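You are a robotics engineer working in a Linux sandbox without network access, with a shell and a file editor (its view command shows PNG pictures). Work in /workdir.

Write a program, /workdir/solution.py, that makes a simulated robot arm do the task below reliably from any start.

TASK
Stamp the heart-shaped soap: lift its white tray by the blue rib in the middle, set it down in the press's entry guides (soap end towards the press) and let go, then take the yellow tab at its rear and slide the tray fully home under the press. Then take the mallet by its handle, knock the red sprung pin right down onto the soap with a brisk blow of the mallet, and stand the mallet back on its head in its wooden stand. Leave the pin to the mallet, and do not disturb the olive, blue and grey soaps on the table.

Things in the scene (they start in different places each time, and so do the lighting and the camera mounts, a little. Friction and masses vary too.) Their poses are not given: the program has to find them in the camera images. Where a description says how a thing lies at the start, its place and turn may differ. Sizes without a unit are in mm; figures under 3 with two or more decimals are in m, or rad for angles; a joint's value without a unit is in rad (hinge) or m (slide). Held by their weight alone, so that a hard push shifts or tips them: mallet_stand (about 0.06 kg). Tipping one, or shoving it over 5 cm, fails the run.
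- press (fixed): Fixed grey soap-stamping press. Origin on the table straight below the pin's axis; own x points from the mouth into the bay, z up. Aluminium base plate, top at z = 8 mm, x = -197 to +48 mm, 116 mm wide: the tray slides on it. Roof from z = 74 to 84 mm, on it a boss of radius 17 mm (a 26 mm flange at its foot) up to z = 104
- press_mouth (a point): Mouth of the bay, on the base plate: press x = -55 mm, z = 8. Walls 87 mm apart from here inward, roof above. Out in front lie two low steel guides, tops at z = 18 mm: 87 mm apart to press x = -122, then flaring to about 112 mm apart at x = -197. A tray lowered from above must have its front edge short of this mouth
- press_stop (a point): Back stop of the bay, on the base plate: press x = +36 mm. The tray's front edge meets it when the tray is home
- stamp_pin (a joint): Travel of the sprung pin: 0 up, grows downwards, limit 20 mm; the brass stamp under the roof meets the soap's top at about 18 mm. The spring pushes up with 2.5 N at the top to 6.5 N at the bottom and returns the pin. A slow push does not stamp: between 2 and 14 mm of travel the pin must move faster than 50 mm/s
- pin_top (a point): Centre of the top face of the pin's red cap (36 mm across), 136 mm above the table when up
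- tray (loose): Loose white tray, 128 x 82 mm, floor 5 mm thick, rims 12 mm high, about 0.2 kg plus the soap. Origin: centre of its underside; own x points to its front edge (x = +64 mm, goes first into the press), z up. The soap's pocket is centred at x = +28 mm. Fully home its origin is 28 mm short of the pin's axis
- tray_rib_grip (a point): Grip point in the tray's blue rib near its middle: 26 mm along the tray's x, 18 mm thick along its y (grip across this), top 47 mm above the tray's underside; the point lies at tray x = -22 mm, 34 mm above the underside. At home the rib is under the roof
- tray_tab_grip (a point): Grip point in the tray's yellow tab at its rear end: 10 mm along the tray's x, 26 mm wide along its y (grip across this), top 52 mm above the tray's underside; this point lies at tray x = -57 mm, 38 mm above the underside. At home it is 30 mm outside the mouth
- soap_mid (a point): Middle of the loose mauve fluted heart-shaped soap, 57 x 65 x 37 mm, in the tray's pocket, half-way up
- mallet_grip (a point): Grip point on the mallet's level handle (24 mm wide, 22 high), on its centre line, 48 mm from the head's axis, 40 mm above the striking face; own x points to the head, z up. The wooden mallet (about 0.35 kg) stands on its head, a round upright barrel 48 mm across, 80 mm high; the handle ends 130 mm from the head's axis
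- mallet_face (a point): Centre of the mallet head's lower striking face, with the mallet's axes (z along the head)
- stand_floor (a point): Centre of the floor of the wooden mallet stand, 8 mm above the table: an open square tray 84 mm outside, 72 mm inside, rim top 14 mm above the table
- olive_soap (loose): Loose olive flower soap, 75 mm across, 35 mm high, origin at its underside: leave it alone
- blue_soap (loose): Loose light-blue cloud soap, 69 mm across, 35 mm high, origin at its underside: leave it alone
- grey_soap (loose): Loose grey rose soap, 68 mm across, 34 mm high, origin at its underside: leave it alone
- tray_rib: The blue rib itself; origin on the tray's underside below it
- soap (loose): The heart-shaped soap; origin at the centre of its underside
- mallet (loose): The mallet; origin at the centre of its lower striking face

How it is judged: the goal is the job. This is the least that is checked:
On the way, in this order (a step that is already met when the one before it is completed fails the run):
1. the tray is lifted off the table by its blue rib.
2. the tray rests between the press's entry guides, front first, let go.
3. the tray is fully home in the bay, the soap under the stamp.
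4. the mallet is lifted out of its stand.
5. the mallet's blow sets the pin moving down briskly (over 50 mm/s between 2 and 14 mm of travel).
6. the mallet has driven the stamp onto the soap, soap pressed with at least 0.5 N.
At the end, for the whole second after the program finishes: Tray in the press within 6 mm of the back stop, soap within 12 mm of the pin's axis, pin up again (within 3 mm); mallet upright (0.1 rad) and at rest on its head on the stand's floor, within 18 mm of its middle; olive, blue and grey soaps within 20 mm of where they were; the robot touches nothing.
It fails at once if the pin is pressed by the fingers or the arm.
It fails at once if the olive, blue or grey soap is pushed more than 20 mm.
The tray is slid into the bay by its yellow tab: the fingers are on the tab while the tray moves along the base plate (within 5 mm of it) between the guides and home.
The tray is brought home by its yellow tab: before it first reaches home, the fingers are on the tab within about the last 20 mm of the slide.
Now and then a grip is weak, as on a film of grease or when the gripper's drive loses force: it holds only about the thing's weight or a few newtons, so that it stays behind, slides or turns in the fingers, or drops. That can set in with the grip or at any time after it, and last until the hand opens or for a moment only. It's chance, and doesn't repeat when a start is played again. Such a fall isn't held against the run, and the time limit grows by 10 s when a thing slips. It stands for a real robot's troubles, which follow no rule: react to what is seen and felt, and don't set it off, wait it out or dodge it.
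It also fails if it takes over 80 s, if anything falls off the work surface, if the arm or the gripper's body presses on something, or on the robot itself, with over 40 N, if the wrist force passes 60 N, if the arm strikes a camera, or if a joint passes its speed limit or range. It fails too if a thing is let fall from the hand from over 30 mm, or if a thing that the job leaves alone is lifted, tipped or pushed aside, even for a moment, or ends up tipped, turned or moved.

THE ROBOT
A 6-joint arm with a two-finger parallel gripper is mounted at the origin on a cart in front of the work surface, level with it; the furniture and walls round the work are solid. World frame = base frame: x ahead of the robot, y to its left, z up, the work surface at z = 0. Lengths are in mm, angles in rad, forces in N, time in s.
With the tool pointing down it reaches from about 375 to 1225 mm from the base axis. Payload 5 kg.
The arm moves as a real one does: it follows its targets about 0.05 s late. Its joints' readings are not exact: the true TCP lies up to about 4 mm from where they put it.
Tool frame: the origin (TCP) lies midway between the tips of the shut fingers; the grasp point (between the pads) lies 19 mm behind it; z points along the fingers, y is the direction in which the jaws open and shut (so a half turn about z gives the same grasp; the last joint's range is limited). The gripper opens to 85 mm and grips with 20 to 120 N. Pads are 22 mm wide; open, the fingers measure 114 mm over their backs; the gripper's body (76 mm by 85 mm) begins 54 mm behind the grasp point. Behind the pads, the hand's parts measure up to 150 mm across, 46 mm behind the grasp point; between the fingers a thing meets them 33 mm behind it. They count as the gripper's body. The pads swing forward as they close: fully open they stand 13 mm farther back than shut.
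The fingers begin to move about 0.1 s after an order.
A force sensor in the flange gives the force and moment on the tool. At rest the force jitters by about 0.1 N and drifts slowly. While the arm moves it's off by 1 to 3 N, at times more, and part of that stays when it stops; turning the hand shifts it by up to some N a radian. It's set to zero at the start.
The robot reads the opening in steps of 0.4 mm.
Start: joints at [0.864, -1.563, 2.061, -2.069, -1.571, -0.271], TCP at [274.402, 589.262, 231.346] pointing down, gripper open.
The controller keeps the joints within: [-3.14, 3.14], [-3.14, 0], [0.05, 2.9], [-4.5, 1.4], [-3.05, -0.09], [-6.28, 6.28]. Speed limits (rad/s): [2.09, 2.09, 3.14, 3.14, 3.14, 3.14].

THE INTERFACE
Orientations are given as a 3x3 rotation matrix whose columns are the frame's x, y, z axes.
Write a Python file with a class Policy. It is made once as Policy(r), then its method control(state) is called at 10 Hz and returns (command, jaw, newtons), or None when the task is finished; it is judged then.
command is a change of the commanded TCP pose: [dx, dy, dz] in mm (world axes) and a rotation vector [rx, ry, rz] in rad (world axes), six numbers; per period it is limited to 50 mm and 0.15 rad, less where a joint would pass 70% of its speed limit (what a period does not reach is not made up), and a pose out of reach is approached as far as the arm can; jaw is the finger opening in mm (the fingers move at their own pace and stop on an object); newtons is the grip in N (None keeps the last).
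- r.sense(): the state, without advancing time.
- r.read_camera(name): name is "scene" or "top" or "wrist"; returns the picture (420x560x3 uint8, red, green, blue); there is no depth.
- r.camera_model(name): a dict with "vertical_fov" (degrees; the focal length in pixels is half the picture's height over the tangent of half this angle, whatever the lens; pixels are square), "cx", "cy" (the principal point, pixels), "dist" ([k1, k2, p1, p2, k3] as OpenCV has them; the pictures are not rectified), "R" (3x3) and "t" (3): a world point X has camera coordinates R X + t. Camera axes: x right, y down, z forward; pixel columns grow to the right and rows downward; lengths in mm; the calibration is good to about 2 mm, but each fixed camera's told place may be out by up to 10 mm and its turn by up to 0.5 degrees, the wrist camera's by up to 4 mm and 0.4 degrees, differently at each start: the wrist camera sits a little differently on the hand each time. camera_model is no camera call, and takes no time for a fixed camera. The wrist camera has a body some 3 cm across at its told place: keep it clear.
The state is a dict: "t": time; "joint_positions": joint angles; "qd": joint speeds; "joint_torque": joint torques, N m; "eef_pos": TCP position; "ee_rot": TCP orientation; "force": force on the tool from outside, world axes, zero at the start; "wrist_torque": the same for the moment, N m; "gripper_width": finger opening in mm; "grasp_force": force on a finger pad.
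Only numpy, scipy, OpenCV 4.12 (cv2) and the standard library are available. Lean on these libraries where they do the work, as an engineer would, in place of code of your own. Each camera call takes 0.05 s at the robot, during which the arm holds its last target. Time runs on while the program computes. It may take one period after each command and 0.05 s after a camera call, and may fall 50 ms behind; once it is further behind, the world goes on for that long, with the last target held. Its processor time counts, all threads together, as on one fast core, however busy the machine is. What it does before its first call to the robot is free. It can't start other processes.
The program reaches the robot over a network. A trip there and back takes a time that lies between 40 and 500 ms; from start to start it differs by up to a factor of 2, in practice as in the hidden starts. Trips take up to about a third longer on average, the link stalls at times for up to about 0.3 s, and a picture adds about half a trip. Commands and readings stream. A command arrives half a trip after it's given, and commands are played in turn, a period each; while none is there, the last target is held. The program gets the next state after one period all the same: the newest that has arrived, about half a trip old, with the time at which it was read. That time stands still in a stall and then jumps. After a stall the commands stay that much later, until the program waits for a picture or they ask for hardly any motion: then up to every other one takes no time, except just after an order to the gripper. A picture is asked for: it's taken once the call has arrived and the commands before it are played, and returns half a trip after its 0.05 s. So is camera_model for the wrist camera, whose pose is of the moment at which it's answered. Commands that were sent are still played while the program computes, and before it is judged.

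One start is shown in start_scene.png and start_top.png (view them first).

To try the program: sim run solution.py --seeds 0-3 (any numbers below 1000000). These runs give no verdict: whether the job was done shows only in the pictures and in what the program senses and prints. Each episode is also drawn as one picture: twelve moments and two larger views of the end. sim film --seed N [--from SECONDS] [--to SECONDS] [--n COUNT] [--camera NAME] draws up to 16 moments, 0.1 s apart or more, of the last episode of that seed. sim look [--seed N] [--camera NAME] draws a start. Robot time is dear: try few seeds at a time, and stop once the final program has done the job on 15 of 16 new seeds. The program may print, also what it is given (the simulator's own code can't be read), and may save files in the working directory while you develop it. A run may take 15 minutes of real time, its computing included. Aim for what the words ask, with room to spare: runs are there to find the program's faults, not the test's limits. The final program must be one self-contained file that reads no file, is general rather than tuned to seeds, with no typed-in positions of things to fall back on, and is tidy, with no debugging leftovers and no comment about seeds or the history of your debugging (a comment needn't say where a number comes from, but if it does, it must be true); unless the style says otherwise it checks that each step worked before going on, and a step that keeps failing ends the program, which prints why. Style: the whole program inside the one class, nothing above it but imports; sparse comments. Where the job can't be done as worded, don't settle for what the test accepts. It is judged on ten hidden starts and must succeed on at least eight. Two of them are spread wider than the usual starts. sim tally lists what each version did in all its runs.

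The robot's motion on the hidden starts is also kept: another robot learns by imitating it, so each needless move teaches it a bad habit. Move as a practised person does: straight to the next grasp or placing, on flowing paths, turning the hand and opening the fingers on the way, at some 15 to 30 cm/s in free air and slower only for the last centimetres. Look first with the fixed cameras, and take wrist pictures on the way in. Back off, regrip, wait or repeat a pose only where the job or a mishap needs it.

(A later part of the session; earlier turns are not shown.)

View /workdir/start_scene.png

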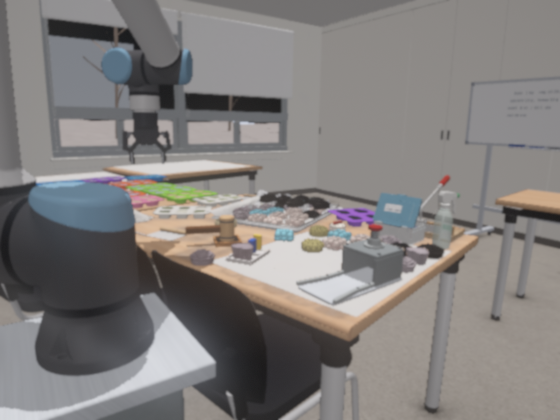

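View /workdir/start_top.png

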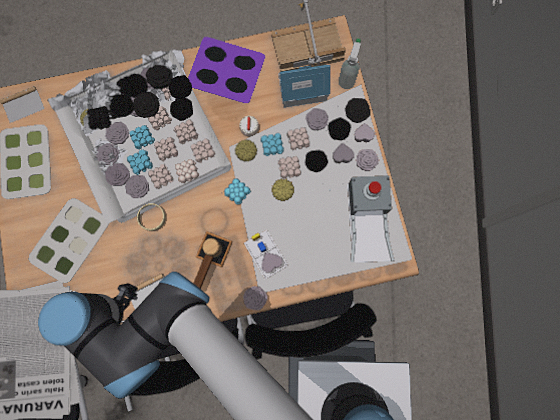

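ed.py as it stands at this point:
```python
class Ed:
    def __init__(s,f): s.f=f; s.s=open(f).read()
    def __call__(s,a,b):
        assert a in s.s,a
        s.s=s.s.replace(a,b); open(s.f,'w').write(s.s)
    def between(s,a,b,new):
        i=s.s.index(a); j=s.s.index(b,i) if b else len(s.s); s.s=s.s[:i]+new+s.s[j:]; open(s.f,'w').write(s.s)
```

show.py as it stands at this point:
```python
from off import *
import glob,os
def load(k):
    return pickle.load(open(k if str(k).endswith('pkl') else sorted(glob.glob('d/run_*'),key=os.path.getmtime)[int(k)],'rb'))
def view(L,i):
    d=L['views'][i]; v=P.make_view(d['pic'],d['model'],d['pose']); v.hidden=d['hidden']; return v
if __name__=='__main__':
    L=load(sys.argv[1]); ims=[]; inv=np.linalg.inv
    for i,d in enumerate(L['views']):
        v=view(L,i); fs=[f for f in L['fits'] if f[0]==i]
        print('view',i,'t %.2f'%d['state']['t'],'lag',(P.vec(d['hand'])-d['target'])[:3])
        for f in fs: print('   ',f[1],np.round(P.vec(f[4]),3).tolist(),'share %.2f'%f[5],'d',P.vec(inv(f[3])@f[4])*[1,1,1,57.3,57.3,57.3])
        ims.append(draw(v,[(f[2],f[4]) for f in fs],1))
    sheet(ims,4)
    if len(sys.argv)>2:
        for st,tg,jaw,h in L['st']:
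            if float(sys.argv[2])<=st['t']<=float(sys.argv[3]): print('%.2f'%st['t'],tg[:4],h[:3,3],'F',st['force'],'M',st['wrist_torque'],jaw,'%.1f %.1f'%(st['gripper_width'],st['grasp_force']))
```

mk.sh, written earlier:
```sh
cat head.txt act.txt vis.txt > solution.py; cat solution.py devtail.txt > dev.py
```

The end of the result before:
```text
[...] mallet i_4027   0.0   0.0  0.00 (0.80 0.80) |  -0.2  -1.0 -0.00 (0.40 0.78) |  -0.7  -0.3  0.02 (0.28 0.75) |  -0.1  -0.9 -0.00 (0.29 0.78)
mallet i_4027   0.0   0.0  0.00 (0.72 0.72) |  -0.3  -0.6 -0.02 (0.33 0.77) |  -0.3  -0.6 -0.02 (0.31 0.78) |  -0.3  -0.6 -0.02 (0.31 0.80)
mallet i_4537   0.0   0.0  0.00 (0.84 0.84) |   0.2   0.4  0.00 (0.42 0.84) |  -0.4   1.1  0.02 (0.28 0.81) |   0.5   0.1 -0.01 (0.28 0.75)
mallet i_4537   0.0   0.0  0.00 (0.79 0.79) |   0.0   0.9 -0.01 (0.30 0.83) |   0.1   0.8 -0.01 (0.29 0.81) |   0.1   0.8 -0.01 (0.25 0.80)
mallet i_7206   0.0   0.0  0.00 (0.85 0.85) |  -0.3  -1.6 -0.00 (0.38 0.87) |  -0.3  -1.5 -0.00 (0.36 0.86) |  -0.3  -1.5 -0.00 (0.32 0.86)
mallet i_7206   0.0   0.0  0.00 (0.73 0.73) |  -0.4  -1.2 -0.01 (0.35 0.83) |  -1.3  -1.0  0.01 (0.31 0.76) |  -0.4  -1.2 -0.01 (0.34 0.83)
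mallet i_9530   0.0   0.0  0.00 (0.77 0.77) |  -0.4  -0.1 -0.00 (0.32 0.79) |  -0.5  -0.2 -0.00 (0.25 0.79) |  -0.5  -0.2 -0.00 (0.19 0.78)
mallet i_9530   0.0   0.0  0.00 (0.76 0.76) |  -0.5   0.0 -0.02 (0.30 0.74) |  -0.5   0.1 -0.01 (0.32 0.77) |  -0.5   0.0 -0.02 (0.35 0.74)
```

```bash
cd /workdir; python3 - <<'E'
from ed import Ed
R=Ed('act.txt')
R("11 if slipped else 9.3","9.3 if held is self.rib else 13")
R("3 if slipped else 1)","1 if held is self.handle else 4)")
R("""            held, slipped = self.in_hand(view, self.mallet_model, self.handle)
            down""","""            held, _ = self.in_hand(view, self.mallet_model, self.handle)
            down""")
R("min(z, 0)","z")
R("""        self.tray, self.press = self.spot_tray(top), self.spot_press(top)
""","""        self.tray, self.press, self.mallet = self.spot_tray(top), self.spot_press(top), self.spot_mallet(top, 0.9)
""")
R("""        self.mallet = self.seen_from("top", self.spot_mallet)
""","""        if self.mallet is None:  # the arm hid it at first
            self.mallet = self.seen_from("top", self.spot_mallet)
        else:
            self.mallet[:3, 3] += self.bias
""")
R=Ed('vis.txt')
R("def spot_mallet(self, view):","def spot_mallet(self, view, least=0.65):")
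R("self.best(fits, 0.65)","self.best(fits, least)")
E
sh mk.sh; cat solution.py; awk 'length>120{print FNR": "length}' solution.py
```

```bash
cd /workdir; cat > t11.py <<'E'
from show import *
for k in sorted(glob.glob('d/run_[b-i]*')):
    L=load(k); T=P.spot_tray(view(L,1)); h=[f for f in L['fits'] if f[0]==2][0][4]; T2=P.spot_tray(view(L,2))
    print(k[6:12],P.vec(h)[[0,1,3]],'start wrist',None if T is None else P.vec(np.linalg.inv(h)@T)[[0,1,3]],'hover',None if T2 is None else P.vec(np.linalg.inv(h)@T2)[[0,1,3]])
E
python3 t11.py
```

```text
import itertools
from types import SimpleNamespace

import cv2
import numpy as np
from scipy.ndimage import maximum_filter1d
from scipy.optimize import differential_evolution, least_squares
from scipy.spatial.transform import Rotation


class Policy:
    """Stamps the soap. Poses are 4x4 matrices in mm; the hand's frame sits at the grasp point,
    with z up the arm and x towards the wrist camera. Steps are generators of commands."""

    FAST, SLOW, TURN = 270.0, 60.0, 1.35
    OPEN = 46.0

    def __init__(self, r):
        self.build_models()
        self.rib = self.at(-22, 0, 35)
        self.tab = self.at(-57, 0, 40, pitch=-0.1)  # leaning back keeps the camera clear of the pin
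        self.handle = self.at(-48, 0, 40)
        self.r = r
        self.state = r.sense()
        self.target = self.vec(self.hand())
        self.parked = self.hand()
        self.jaw, self.newtons = 85.0, 30.0
        self.tray = self.press = self.mallet = self.stand = self.eye = self.lens = None
        self.vacant = self.topple = None
        self.bias = np.zeros(3)  # what the top camera's estimates are off by
        self.table = None  # the table's height as the joint readings have it
        self.soap_checks = 0
        self.stamped = False
        self.steps = self.job()

    def control(self, state):
        self.state = state
        try:
            return next(self.steps, None)
        except RuntimeError as reason:
            print("Stopped:", reason)
            return None

    # ---------- the job ----------

    def job(self):
        top = self.look("top")
        self.tray, self.press, self.mallet = self.spot_tray(top), self.spot_press(top), self.spot_mallet(top, 0.9)
        self.calibrate()
        if self.press is None:
            self.press = self.seen_from("top", self.spot_press)
        if self.press is None:
            raise RuntimeError("the press is nowhere to be seen")
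        yield from self.persist(self.load_tray, 6, "the tray would not go into the guides")
        if self.mallet is None:  # the arm hid it at first
            self.mallet = self.seen_from("top", self.spot_mallet)
        else:
            self.mallet[:3, 3] += self.bias
        yield from self.persist(self.slide_tray, 4, "the tray would not slide home")
        yield from self.persist(self.use_mallet, 6, "the soap was not stamped and the mallet put back")

    @staticmethod
    def persist(step, tries, complaint):
        for _ in range(tries):
            if (yield from step()):
                return
        raise RuntimeError(complaint)

    def load_tray(self):
        at, inv = self.at, np.linalg.inv
        self.jaw = self.OPEN
        guess, self.tray = self.tray, None
        if guess is None:
            guess = yield from self.find(self.spot_tray, "tray")
        yield from self.move(*self.route(self.above(guess @ self.rib, 90) @ at(-8)))
        view = yield from self.glance()
        tray, share = self.locate(view, self.tray_model, guess, self.rib)
        if share < 0.5 or self.tilt(tray) > 0.8:
            return False
        if self.table is None:
            self.table = float(np.clip(tray[2, 3], -6, 6))
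            self.bias = np.r_[(tray - guess)[:2, 3].clip(-20, 20), self.table]
            self.press[:3, 3] += self.bias
            self.vacant = tray
        if self.soap_checks and (yield from self.reseat_soap(view, tray)):
            self.tray = tray
            return False
        if not (yield from self.take(tray @ self.rib, 18, 40)):
            self.tray = tray
            return False

        self.soap_checks = 2  # should the tray fall from here on, the soap may jump out of its pocket
        # A stop just left of the guides lets the camera see their screws past the tray.
        beside = self.press @ at(-143, 26, 64) @ self.rib
        if not (yield from self.move(*self.route(beside, 145, 130), stop=lambda: self.lost(18))):
            self.tray = self.left_behind(tray, self.rib)
            return False
        for _ in range(3):
            view = yield from self.glance()
            if self.lost(18):
                return False
            held, slipped = self.in_hand(view, self.tray_model, self.rib)
            self.hide(view, self.hand() @ inv(held), self.box((-64, 64), (-41, 41), (0, 12)), self.tray_model[0][0])
            if self.locate_press(view) is None:
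                yield from self.move((self.press @ at(-143, 50, 100) @ held, 150))
                continue
            seat = self.press @ at(-133, 0, 9.3 if held is self.rib else 13) @ held
            if (yield from self.set_down((self.above(seat, 36), 130), (self.above(seat, 8), 110), (seat, 40))):
                break
            yield from self.move((self.press @ at(-143, 26, 64) @ held, 120))
        else:
            raise RuntimeError("the tray could not be lined up with the guides")

        yield from self.release()
        tray = self.press @ at(-133, 0, 8)
        clear = [(self.mat(self.target) @ at(z=40), 150), (self.above(tray @ self.tab, 40), 150)] if slipped else []
        yield from self.move(*clear, (tray @ self.tab, 150))
        return (yield from self.tray_in_guides(tray))

    def reseat_soap(self, view, tray):
        """Put the soap back in its pocket; False if it is there already."""
        at, inv = self.at, np.linalg.inv
        pocket = tray @ at(28, 0, 5)
        span = np.arange(-5, 5.1)
        near = {0: span, 1: span, 3: span * 0.04}
        if self.tilt(tray) > 0.15 or self.search(view, [(self.soap_model[0][0], "dark")], pocket, near, 3.0)[1] > 0.4:
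            return False
        span = np.arange(-100, 101, 5)
        guesses = [self.search(view, self.soap_model, pocket @ at(yaw=yaw), {0: span, 1: span}, 5.0)
                   for yaw in np.linspace(0, 2 * np.pi, 20, endpoint=False)]
        soap, _ = max(guesses, key=lambda guess: guess[1])
        soap, score = self.search(view, self.soap_model, soap, near, 3.0)
        if score < 0.25:
            raise RuntimeError("the soap has left the tray and cannot be seen")
        x, y = (inv(pocket) @ soap)[:2, 3]
        if np.hypot(x, y) < 8:
            return False
        self.soap_checks -= 1
        grasp = soap @ at(7, 0, 34)
        fingers = np.array([(inv(tray) @ grasp @ at(0, side * 48))[:2, 3] for side in (-1, 1)])
        if np.any((abs(fingers[:, 0] + 35) < 45) & (abs(fingers[:, 1]) < 30)):  # the rib or tab is in the way
            grasp = pocket @ at(x, y, 34)
        if grasp[:3, 0] @ tray[:3, 0] < 0:
            grasp = grasp @ at(yaw=np.pi)
        down = pocket @ at(*(inv(grasp) @ soap)[:2, 3] * [-1, 0], 38)
        if self.hits_press(grasp, 85) or self.hits_press(down, 85):
            return False
        self.jaw = 85.0
        yield from self.move(*self.route(grasp @ at(z=65)))
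        if (yield from self.take(grasp, 61, 25, 8)):
            yield from self.move((grasp @ at(z=50), 150), (down @ at(z=46), 150), (down @ at(z=15), 120))
            yield from self.set_down((down, 40))
            yield from self.release()
        yield from self.move((self.above(self.mat(self.target), 60), 200))
        return True

    def tray_in_guides(self, guess):
        view = yield from self.glance()
        self.locate_press(view, 3)
        self.hide(view, self.press, self.press_body)
        tray, share = self.locate(view, self.tray_model, guess, self.rib)
        self.tray = tray if share > 0.45 else guess
        x, y, z, yaw = self.vec(np.linalg.inv(self.press) @ self.tray)[:4]
        level = abs(z - 8) < 5 and self.tilt(self.tray) < 0.07
        return share > 0.45 and level and x > -175 and abs(y) < 6 and abs(yaw) < 0.12

    def slide_tray(self):
        at = self.at
        start = (np.linalg.inv(self.press) @ self.tray)[0, 3]
        grasp = self.press @ at(start, 0, 8) @ self.tab
        if np.linalg.norm(grasp[:3, 3] - self.target[:3]) > 3:
            yield from self.move((grasp, 120))
        gap = np.inf
        if (yield from self.grip(26, 25)):
            ahead = self.press[:3, 0]
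            near = self.above(self.mat(self.target), 0.6)
            near[:3, 3] += ahead * max(-32 - start, 0)
            rest = self.state["force"]
            yield from self.move((near, 130), ramp=5,
                                 stop=lambda: self.lost(26) or (rest - self.state["force"]) @ ahead > 15)
            gap = yield from self.gap_to_stop()
            if gap < 9 and not self.lost(26):
                gap = 0 if (yield from self.feel_stop(gap)) else (yield from self.gap_to_stop())
        yield from self.release()
        if gap < 1.5:
            return True
        if np.isfinite(gap):
            self.tray = self.press @ at(-28 - gap, 0, 8)
            return False
        here = (np.linalg.inv(self.press) @ self.mat(self.target) @ np.linalg.inv(self.tab))[0, 3]
        behind = (start + here) / 2 - 10
        if here - start > 5:
            yield from self.move((self.press @ at(behind, 0, 8) @ self.tab, 120))
        view = yield from self.glance()
        self.hide(view, self.press, self.press_body)
        guesses = [self.search(view, self.tray_model[1:3], self.press @ at(x, 0, 8),
                               {0: np.arange(-10, 11, 1.5), 1: [-2, 0, 2]}, 2.0) for x in np.arange(start, -20, 15)]
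        self.tray = max(guesses, key=lambda guess: guess[1])[0]
        return False

    def gap_to_stop(self):
        view = yield from self.glance()
        press = self.locate_press(view, 2)
        press = self.press if press is None else press
        self.hide(view, press, self.press_body)
        tab = self.tray_model[2:3]
        tray = self.hand() @ np.linalg.inv(self.tab)
        tray[2, 3] = press[2, 3] + 8.5
        tray, _ = self.search(view, tab, tray, {0: np.arange(-16, 6, 0.7), 1: [-1, 0, 1]}, 1.5)
        tray, share = self.fit(view, tab, tray, [2, 1, 0, 0, 0, 0], (3, 2))
        return -27.7 - (np.linalg.inv(press) @ tray)[0, 3] if share > 0.45 else np.inf

    def feel_stop(self, gap):
        """The arm is stiff, so the target never leads the hand by much near the stop."""
        ahead = np.r_[self.press[:3, 0], 0, 0, 0]
        rest, end = self.state["force"], self.target @ ahead + gap + 1.1
        if gap > 1:
            yield from self.move((self.mat(self.target + ahead * (gap - 0.8)), 25), ramp=2)
        for _ in range(20):
            lead = (self.target - self.vec(self.hand())) @ ahead
            if (rest - self.state["force"]) @ ahead[:3] > 6:
                yield self.command(self.target - ahead * max(lead, 0))
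                return True
            if self.target @ ahead - lead > end - 0.3:
                break
            yield self.command(self.target + ahead * 0.2 * (lead < 0.65 and self.target @ ahead < end))
        return False

    def use_mallet(self):
        """One round: look at the mallet, then finish, or take it, stamp if need be and stand it back."""
        self.jaw = self.OPEN
        guess, self.mallet = self.mallet, None
        if guess is None:
            guess = yield from self.find(self.spot_mallet, "mallet")
        over = self.at(*(guess @ self.handle)[:3, 3], self.vec(guess)[3]) @ self.at(-10, 0, 100)
        yield from self.move(*self.route(over))
        view = yield from self.glance()
        mallet, share = self.locate(view, self.mallet_shape(guess), guess, self.handle)
        if share < 0.55:
            return False
        self.locate_stand(view, mallet)
        if self.tilt(mallet) > 0.9:
            yield from self.right_mallet(mallet)
            return False
        if self.tilt(mallet) < 0.06 and np.hypot(*(mallet - self.stand)[:2, 3]) < 14:
            if self.stamped:
                return True
            mallet[2, 3] = self.stand[2, 3]
        if not (yield from self.take(mallet @ self.handle, 24, 70)):
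            self.mallet = mallet
            return False

        held = self.handle
        pin = self.stand.copy()
        pin[:3, 3] = self.press[:3, 3] + [0, 0, 136]
        if not self.stamped and (yield from self.carry_mallet(self.above(pin, 35) @ held, mallet @ held)):
            held = yield from self.strike(pin)
        if self.lost(24) or not (yield from self.carry_mallet(self.above(self.stand, 50) @ held)):
            self.mallet = self.left_behind(mallet, self.handle)
            return False
        for _ in range(3):
            view = yield from self.glance()
            if self.lost(24):
                return False
            held, _ = self.in_hand(view, self.mallet_model, self.handle)
            down = self.above(self.stand, 1 if held is self.handle else 4) @ held
            if (yield from self.set_down((self.above(down, 30), 140), (self.above(down, 8), 120), (down, 40))):
                break
            yield from self.move((self.above(down, 50), 120))
        yield from self.release()
        self.mallet = self.stand.copy()
        return False

    def carry_mallet(self, goal, source=None):
        """False if the mallet is lost, or if the grip gives way while it is still over source."""
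        way = (goal[:3, 3] - self.target[:3]) * [1, 1, 0]
        self.topple = self.stand[:3, 0] + way / max(np.linalg.norm(way), 50)

        def failing():
            lifting = source is not None and np.hypot(*(self.target[:2] - source[:2, 3])) < 25
            return self.lost(24) or (lifting and self.weak())

        return (yield from self.move(*self.route(goal, 205 + self.table, 0), stop=failing))

    def right_mallet(self, mallet):
        """Take a fallen mallet by the top of its head, with the hand aslant, and stand it up."""
        at = self.at
        side = np.sign(mallet[2, 1])
        grasp = at(0, 3 * side, 72, side * np.pi / 2, 0.87)
        if self.hits_press(mallet @ grasp, 70):
            yield from self.shift_mallet(mallet, side, grasp)
            return
        headings = [self.stand @ at(yaw=yaw) for yaw in (0, 0.5, -0.5, 1, -1, 1.5, -1.5)]
        upright = min(headings, key=lambda T: self.hits_press(T @ grasp, 70))
        self.jaw = 70.0
        yield from self.move(*self.route(self.above(mallet @ grasp @ at(z=45), 40)))
        if not (yield from self.take(mallet @ grasp, 48, 60)):
            self.mallet = mallet
            return
        down = self.above(upright, 5) @ grasp
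        if (yield from self.move(*self.route(self.above(down, 25), 190), stop=lambda: self.lost(48))):
            yield from self.set_down((down, 30))
            yield from self.release()
            yield from self.move((down @ at(z=50), 150))
            self.mallet = upright

    def shift_mallet(self, mallet, side, slanted):
        """Carry a mallet that fell beside the press by its handle to where the tray was."""
        at = self.at
        lying = at(z=24.3, pitch=-0.08, roll=side * np.pi / 2) @ at(z=-40)
        grasps = [at(x, up * side, 40, roll=-side * np.pi / 2) @ at(pitch=lean)
                  for x in (-55, -75, -95, -115) for lean in (0, 0.4, -0.4) for up in (8, 15)]
        handle = next((grasp for grasp in grasps if not self.hits_press(mallet @ grasp, 38)), None)
< truncated lines 314-608 >
...t)
        dirs /= np.linalg.norm(dirs, axis=1, keepdims=True)
        corners = np.array(list(itertools.product(*[(min(a) + r, max(a) - r) for a in (xs, ys, zs)])))
        return (corners[:, None] + r * dirs).reshape(-1, 3) if r else corners

    @staticmethod
    def disc(x, y, z, r):
        a = np.linspace(0, 2 * np.pi, 24, endpoint=False)
        return np.c_[x + r * np.cos(a), y + r * np.sin(a), np.full(24, z)]

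    def build_models(self):
        """A model lists convex parts, nearest first, each with the cue that shows its outline."""
        box, disc = self.box, self.disc
        heart = [(0, 0), (12, 18), (27, 30), (41, 32), (52, 25), (56, 13)]
        soap = np.array([(x, s * y, z) for x, y in heart for s in (-1, 1) for z in (5, 42)], float)
        self.soap_model = [(soap[soap[:, 2] > 5] * [0.96, 0.96, 1] - [27, 0, 5], "mauve")]
        self.tray_model = [
            (soap, None),
            (box((-35, -9), (-9, 9), (5, 47), 2), "blue"),
            (box((-62, -52), (-13, 13), (5, 52), 2), "yellow"),
            (box((-64, 60), (37, 41), (4, 12), 1), "any"),
            (box((-64, 60), (-41, -37), (4, 12), 1), "any"),
            (box((59.6, 64), (-39.4, 39.4), (4, 11), 1), "any"),
            (box((-8.6, -5), (-37, 37), (5, 10.5), 1), "any"),
            (box((-64, 63), (-39, 39), (0, 5), 1), "any")]
        cap = (np.vstack([disc(0, 0, 136, 17.5), disc(0, 0, 129, 18)]), "red")
        roof_screws = [(disc(x, y, 86, 4.1), "dark") for x in (-43, 37) for y in (-49.5, 49.5)]
        guide_screws = [(disc(x, y, 19, 3), "dark") for x in (-70, -110) for y in (-48.5, 48.5)]
        self.press_body = box((-55, 48), (-55.5, 55.5), (8, 84), 3)
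        flares = [(np.array([(x, s * (y + w), z) for x, y in ((-122, 43.5), (-197, 55.5))
                             for w in (0, 10) for z in (9, 17)], float), "any") for s in (-1, 1)]
        self.press_model = [cap] + roof_screws + [(self.press_body, "any")] + guide_screws + flares
        self.press_marks = [(cap[0], None)] + roof_screws + [(self.press_body, None)] + guide_screws
        head = np.vstack([disc(0, 0, z, r) for z, r in ((0, 21), (3, 23.8), (12, 24.3), (68, 24.3), (77, 23.8), (80, 21))])
        self.mallet_model = [(head[head[:, 2] > 70], "any"), (head, "any"),
                             (box((-130, -20), (-12, 12), (29, 51), 3), "red")]
        self.fallen_model = self.mallet_model[1:]
        self.stand_model = [(box((-36, 36), (-36, 36), (12, 12)), "dark"),
                            (box((-42, 42), (-42, 42), (1, 14), 1), "any")]

    def mallet_shape(self, T):
        return self.fallen_model if self.tilt(T) > 0.9 else self.mallet_model

    # ---------- vision ----------

    def make_view(self, picture, model, world_from_camera):
        f = picture.shape[0] / 2 / np.tan(np.radians(model["vertical_fov"]) / 2)
        K = np.array([[f, 0, model["cx"]], [0, f, model["cy"]], [0, 0, 1]])
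        haze = np.percentile(cv2.blur(picture, (3, 3))[::3, ::3], 1, axis=(0, 1))
        rgb = cv2.undistort(picture, K, np.asarray(model["dist"], float))
        rgb = np.maximum(rgb - haze.astype(np.float32), 0)
        red, green, blue = cv2.split(rgb)
        total = red + green + blue + 30
        cues = {"blue": 3 * (blue - red) / total, "yellow": 3 * (green - blue) / total,
                "red": 4 * (red - green) / total, "mauve": (6 * (red + blue - 2 * green) / total).clip(-0.5, 0.8),
                "dark": -np.log(total), "any": np.log(rgb + 10)}
        return SimpleNamespace(K=K, pose=world_from_camera, cues=cues, rgb=rgb, slopes={},
                               hidden=np.zeros(picture.shape[:2], np.uint8))

    @staticmethod
    def project(view, T, points):
        M = view.K @ (np.linalg.inv(view.pose) @ T)[..., :3, :]
        q = points @ np.swapaxes(M[..., :3], -1, -2) + M[..., None, :, 3]
        return q[..., :2] / np.maximum(q[..., 2:], 5)

    @staticmethod
    def unproject(view, pixel, z):
        ray = view.pose[:3, :3] @ np.linalg.solve(view.K, [pixel[0], pixel[1], 1])
        return view.pose[:3, 3] + ray * (z - view.pose[2, 3]) / ray[2]

    def hide(self, view, T, *clouds):
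        for cloud in clouds:
            hull = cv2.convexHull(np.rint(self.project(view, T, cloud)).astype(np.int32))
            cv2.fillConvexPoly(view.hidden, hull, 1)
            cv2.polylines(view.hidden, [hull], True, 1, 3)

    def outline(self, view, model, T, spacing):
        """Visible samples of the parts' outlines: points, a point further along each, cues."""
        covered = view.hidden.copy()
        h, w = covered.shape
        points, ahead, cues = [], [], []
        for cloud, cue in model:
            uv = self.project(view, T, cloud).astype(np.float32)
            ring = cv2.convexHull(uv, returnPoints=False).ravel()
            ring = np.r_[ring, ring[0]]
            if cue:
                arc = np.r_[0, np.cumsum(np.linalg.norm(np.diff(uv[ring], axis=0), axis=1))]
                s = np.linspace(0, arc[-1], int(np.clip(arc[-1] / spacing, 12, 150)), endpoint=False)
                a, b = (np.stack([np.interp(s + d, arc, c) for c in cloud[ring].T], 1) for d in (0.1, 0.3))
                u, v = np.rint(self.project(view, T, a)).astype(int).T
                seen = (u > 3) & (u < w - 4) & (v > 3) & (v < h - 4)
                seen[seen] = covered[v[seen], u[seen]] == 0
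                points.append(a[seen])
                ahead.append(b[seen])
                cues += [cue] * seen.sum()
            corners = np.rint(uv[ring]).astype(np.int32)
            cv2.fillConvexPoly(covered, corners, 1)
            cv2.polylines(covered, [corners], True, 1, 2)
        return np.vstack(points), np.vstack(ahead), np.array(cues)

    def normals(self, view, T, points, ahead):
        uv = self.project(view, T, points)
        along = self.project(view, T, ahead) - uv
        along /= np.linalg.norm(along, axis=-1, keepdims=True) + 1e-9
        return uv, np.stack([-along[..., 1], along[..., 0]], -1)

    @staticmethod
    def edge_strength(view, cues, uv, inward, blur):
        """Step of each sample's cue towards the inside of its part; samples run along the last axis."""
        out = np.zeros(uv.shape[:-1], np.float32)
        for cue in set(cues):
            if (cue, blur) not in view.slopes:
                smooth = cv2.GaussianBlur(view.cues[cue], (0, 0), blur)
                view.slopes[cue, blur] = [cv2.Sobel(smooth, -1, dx, 1 - dx, scale=(blur + 0.4) / 3.2) for dx in (1, 0)]
            pick = cues == cue
            where = np.ascontiguousarray(uv[:, pick], np.float32)
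            gx, gy = (cv2.remap(g, where, None, cv2.INTER_LINEAR).reshape(*where.shape[:2], -1)
                      for g in view.slopes[cue, blur])
            nx, ny = (inward[:, pick, k, None].astype(np.float32) for k in (0, 1))
            across, along = gx * nx + gy * ny, gx * ny - gy * nx
            across = np.abs(across).max(-1) if cue == "any" else across[..., 0]
            out[:, pick] = across - 0.5 * np.abs(along).max(-1)
        return np.maximum(out, 0)

    def scorer(self, view, model, T, blur, pivot):
        """A function that rates offsets from T, taken about pivot, by the edges under the outlines."""
        pivot = np.eye(4) if pivot is None else pivot
        points, ahead, cues = self.outline(view, model, T, 7)

        def rate(offsets):
            poses = T @ pivot @ self.mat(offsets) @ np.linalg.inv(pivot)
            strength = self.edge_strength(view, cues, *self.normals(view, poses, points, ahead), blur)
            return poses, (strength / (strength + 0.12)).sum(1) / (len(points) + 10)

        return rate

    def search(self, view, model, T, spans, blur, pivot=None):
        """Best pose on a grid about T, and its score; spans maps a pose axis to its offsets."""
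        grid = np.stack(np.meshgrid(*[spans.get(k, [0]) for k in range(6)]), -1).reshape(-1, 6)
        poses, scores = self.scorer(view, model, T, blur, pivot)(grid)
        return poses[np.argmax(scores)], scores.max()

    def explore(self, view, model, T, bounds, blur, pivot):
        """Best pose about T with all six axes free."""
        rate = self.scorer(view, model, T, blur, pivot)
        best = differential_evolution(lambda x: -rate(x.T)[1], [(-b, b) for b in bounds], x0=np.zeros(6), rng=0,
                                      popsize=25, maxiter=40, tol=0, vectorized=True, updating="deferred", polish=False)
        return rate(best.x[None])[0][0]

    def fit(self, view, model, T, sigma, reaches=(5, 3, 2), pivot=None):
        """Pull the model's outlines onto the picture's edges. Returns the pose and the share matched."""
        pivot = np.eye(4) if pivot is None else pivot
        before, after = T @ pivot, np.linalg.inv(pivot)

        def moved(x):
            return before @ self.mat(x * sigma) @ after

        x = np.zeros(6)
        for reach in reaches:
            pose = moved(x)
            points, ahead, cues = self.outline(view, model, pose, 4)
            if len(points) < 12:
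                return T, 0.0
            uv, inward = self.normals(view, pose, points, ahead)
            offsets = np.arange(-reach, reach + 0.1, 0.25)
            probes = uv + offsets[:, None, None] * inward
            strength = self.edge_strength(view, cues, probes, np.broadcast_to(inward, probes.shape), 0.7)
            peaks = strength * (strength >= maximum_filter1d(strength, 5, axis=0))
            peaks[[0, -1]] = 0
            best = np.argmax(np.sqrt(peaks) * np.exp(-(offsets[:, None] / reach) ** 2), 0)
            found = peaks[best, np.arange(len(best))] > 0.05
            edge = (uv + offsets[best, None] * inward)[found]

            def misses(x):
                return ((self.project(view, moved(x), points[found]) - edge) * inward[found]).sum(1)

            def residuals(x):
                d, soft = misses(x), reach / 3
                return np.r_[np.sign(d) * soft * np.sqrt(np.log1p((d / soft) ** 2)), x]

            x = least_squares(residuals, x, method="lm", max_nfev=60, xtol=1e-3, ftol=1e-3).x
        return moved(x), (np.abs(misses(x)) < 1.2).sum() / len(points)

    def blobs(self, view, cue, levels, z, smallest, largest):
        """Patches of a cue whose area lies in a range of square millimetres: centre at height z, pixels."""
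        cue = cv2.medianBlur(cue, 3)
        found = []
        for level in levels:
            _, labels, stats, centres = cv2.connectedComponentsWithStats((cue > level).astype(np.uint8))
            for i in np.flatnonzero(stats[1:, cv2.CC_STAT_AREA] >= 6) + 1:
                p = self.unproject(view, centres[i], z)
                area = stats[i, cv2.CC_STAT_AREA] * (np.linalg.norm(p - view.pose[:3, 3]) / view.K[0, 0]) ** 2
                if smallest < area < largest and all(np.linalg.norm(p - q) > 10 for q, _ in found):
                    found.append((p, np.argwhere(labels == i)[:, ::-1].astype(float)))
        return found

    def spot_tray(self, view):
        blue, yellow, red = (view.cues[c] for c in ("blue", "yellow", "red"))
        ribs = self.blobs(view, np.minimum(blue, -1.5 * yellow), (0.6, 0.45, 0.3), 40, 150, 2500)
        tabs = self.blobs(view, yellow * (red < 0.7 * yellow), (0.55, 0.4, 0.3), 44, 70, 2200)
        fits = []
        for (rib, _), (tab, _) in itertools.product(ribs, tabs):
            if abs(np.hypot(*(rib - tab)[:2]) - 35) < 14:
                T = self.at(rib[0], rib[1], 0, np.arctan2(*(rib - tab)[1::-1])) @ self.at(22)
                T, _ = self.search(view, self.tray_model, T, pivot=self.at(-22), blur=1.0, spans={
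                    0: np.arange(-6, 7, 2), 1: np.arange(-4, 5, 2), 3: np.arange(-0.24, 0.25, 0.04)})
                fits.append(self.fit(view, self.tray_model, T, [4, 4, 0, 0.05, 0, 0], (2, 1.5)))
        return self.best(fits, 0.4)

    def spot_press(self, view):
        faces = [(cloud * [1, 1, 0] + [0, 0, cloud[:, 2].max() - 1], cue) for cloud, cue in self.press_model]
        fits = []
        for p, _ in self.blobs(view, view.cues["red"], (1.4, 1.1, 0.8), 135, 600, 1800):
            T = self.at(p[0], p[1], 0, np.arctan2(p[1], p[0]))
            T, _ = self.search(view, faces, T, {0: [-3, 0, 3], 1: [-3, 0, 3], 3: np.arange(-1.5, 1.5, 0.025)}, 1.0)
            fits.append(self.fit(view, self.press_model, T, [5, 5, 0, 0.05, 0, 0], (2, 1.5)))
        return self.best(fits, 0.5)

    def spot_mallet(self, view, least=0.65):
        brown = view.cues["red"] * (view.rgb[..., 0] < 0.75 * np.percentile(view.rgb[::4, ::4, 0], 90))
        width = int(14 * view.K[0, 0] / view.pose[2, 3]) | 1
        disc = cv2.getStructuringElement(cv2.MORPH_ELLIPSE, (width, width))
        brown = cv2.morphologyEx(cv2.medianBlur(brown, 3), cv2.MORPH_OPEN, disc)
        blur, fits = 1.0 if view.pose[2, 3] > 700 else 2.0, []
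        for p, pixels in self.blobs(view, brown, (0.75, 0.65, 0.55, 0.47, 0.4, 0.33), 48, 1300, 4500):
            middle, axes, spread = cv2.PCACompute2(pixels, None)
            if spread[0, 0] < 4 * spread[1, 0]:
                continue
            along = self.unproject(view, middle[0] + axes[0], 48) - p
            for turn, fallen in itertools.product((0, np.pi), (False,) if self.topple is None else (False, True)):
                T = self.at(p[0], p[1], 8, np.arctan2(along[1], along[0]) + turn) @ self.at(77)
                if fallen:
                    # The head's ends look alike: its top is taken to be the end that lies the way it would topple.
                    roll = -np.pi / 2 if T[:3, 1] @ self.topple > 0 else np.pi / 2
                    T = self.at(*self.unproject(view, middle[0], 18)[:2], 18, self.vec(T)[3], -0.08)
                    T = T @ self.at(77, roll=roll) @ self.at(z=-40)
                model, pivot = self.mallet_shape(T), np.linalg.inv(T) @ self.at(*(T @ self.at(-77, 0, 40))[:3, 3], self.vec(T)[3])
                spans = {0: np.arange(-21, 22, 3), 1: np.arange(-6, 7, 2), 3: np.arange(-0.2, 0.21, 0.04)}
                T, _ = self.search(view, model, T, spans, blur, pivot)
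                T, share = self.fit(view, model, T, [5, 5, 4 * (blur - 1), 0.05, 0, 0], (2 * blur, 1.5), pivot)
                head, around = self.disc(0, 0, 40 if fallen else 80, 12), self.disc(0, 0, 0, 32)
                on_dark_floor = self.sample(view, "dark", T, around) - self.sample(view, "dark", T, head)
                wooden = self.sample(view, "yellow", T, head) > 0.12
                fits.append((T, share + (0 if fallen else 0.15 * np.clip(on_dark_floor, 0, 1)) - (0 if wooden else 0.3)))
        return self.best(fits, least)

    def sample(self, view, cue, T, points):
        where = self.project(view, T, points).astype(np.float32)[None]
        return np.median(cv2.remap(view.cues[cue], where, None, cv2.INTER_LINEAR))

    def best(self, fits, least):
        T, share = max(fits, key=lambda fit: fit[1], default=(None, 0))
        return T if share > least else None
641: 123
844: 130
851: 121
```

```text
b_2177 [500.43 477.81  -1.24] start wrist [ 2.17 -4.77 -0.01] hover [ 0.98 -0.23  0.  ]
c_9044 [397.64 354.33   1.58] start wrist [2.62 5.25 0.04] hover [0.07 0.1  0.  ]
d_2181 [544.48 309.18  -0.02] start wrist None hover [ 1.47 -0.33 -0.01]
e_3376 [552.37 378.45   1.6 ] start wrist None hover [ 0.15 -0.11 -0.  ]
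e_9139 [381.44 216.27   2.09] start wrist None hover [-0.91 -0.05 -0.  ]
f_3376 [552.43 378.43   1.6 ] start wrist None hover [ 0.17 -0.12 -0.  ]
f_6890 [459.19 384.17   2.27] start wrist None hover [ 0.08  0.   -0.  ]
g_4127 [413.27 285.75  -2.39] start wrist [  4.94 -10.76  -0.1 ] hover [ 0.78  0.39 -0.  ]
g_6890 [459.19 384.19   2.27] start wrist None hover [0.11 0.02 0.  ]
h_6890 [459.2  384.19   2.27] start wrist None hover [0.11 0.01 0.  ]
i_1378 [526.06 222.68   2.89] start wrist None hover [0.65 0.77 0.01]
i_2720 [486.63 162.39   2.13] start wrist None hover [ 0.31 -0.03  0.  ]
i_3363 [440.78 447.55   2.01] start wrist [2.82 4.68 0.  ] hover [ 0.08 -0.02  0.  ]
i_3577 [427.9  416.38  -1.14] start wrist [ 6.34 -0.94 -0.  ] hover [0.25 0.06 0.  ]
i_4027 [465.01 502.39  -0.99] start wrist [-2.12 -3.16  0.  ] hover [-0.05 -0.08  0.  ]
i_4537 [519.8  162.23   2.77] start wrist None hover [ 0.03 -0.13  0.  ]
i_7206 [404.5  248.01   1.51] start wrist None hover [ 0.37 -0.22  0.01]
i_9530 [467.42 366.44   1.63] start wrist [12.79  5.64  0.02] hover [0.09 0.09 0.  ]
```

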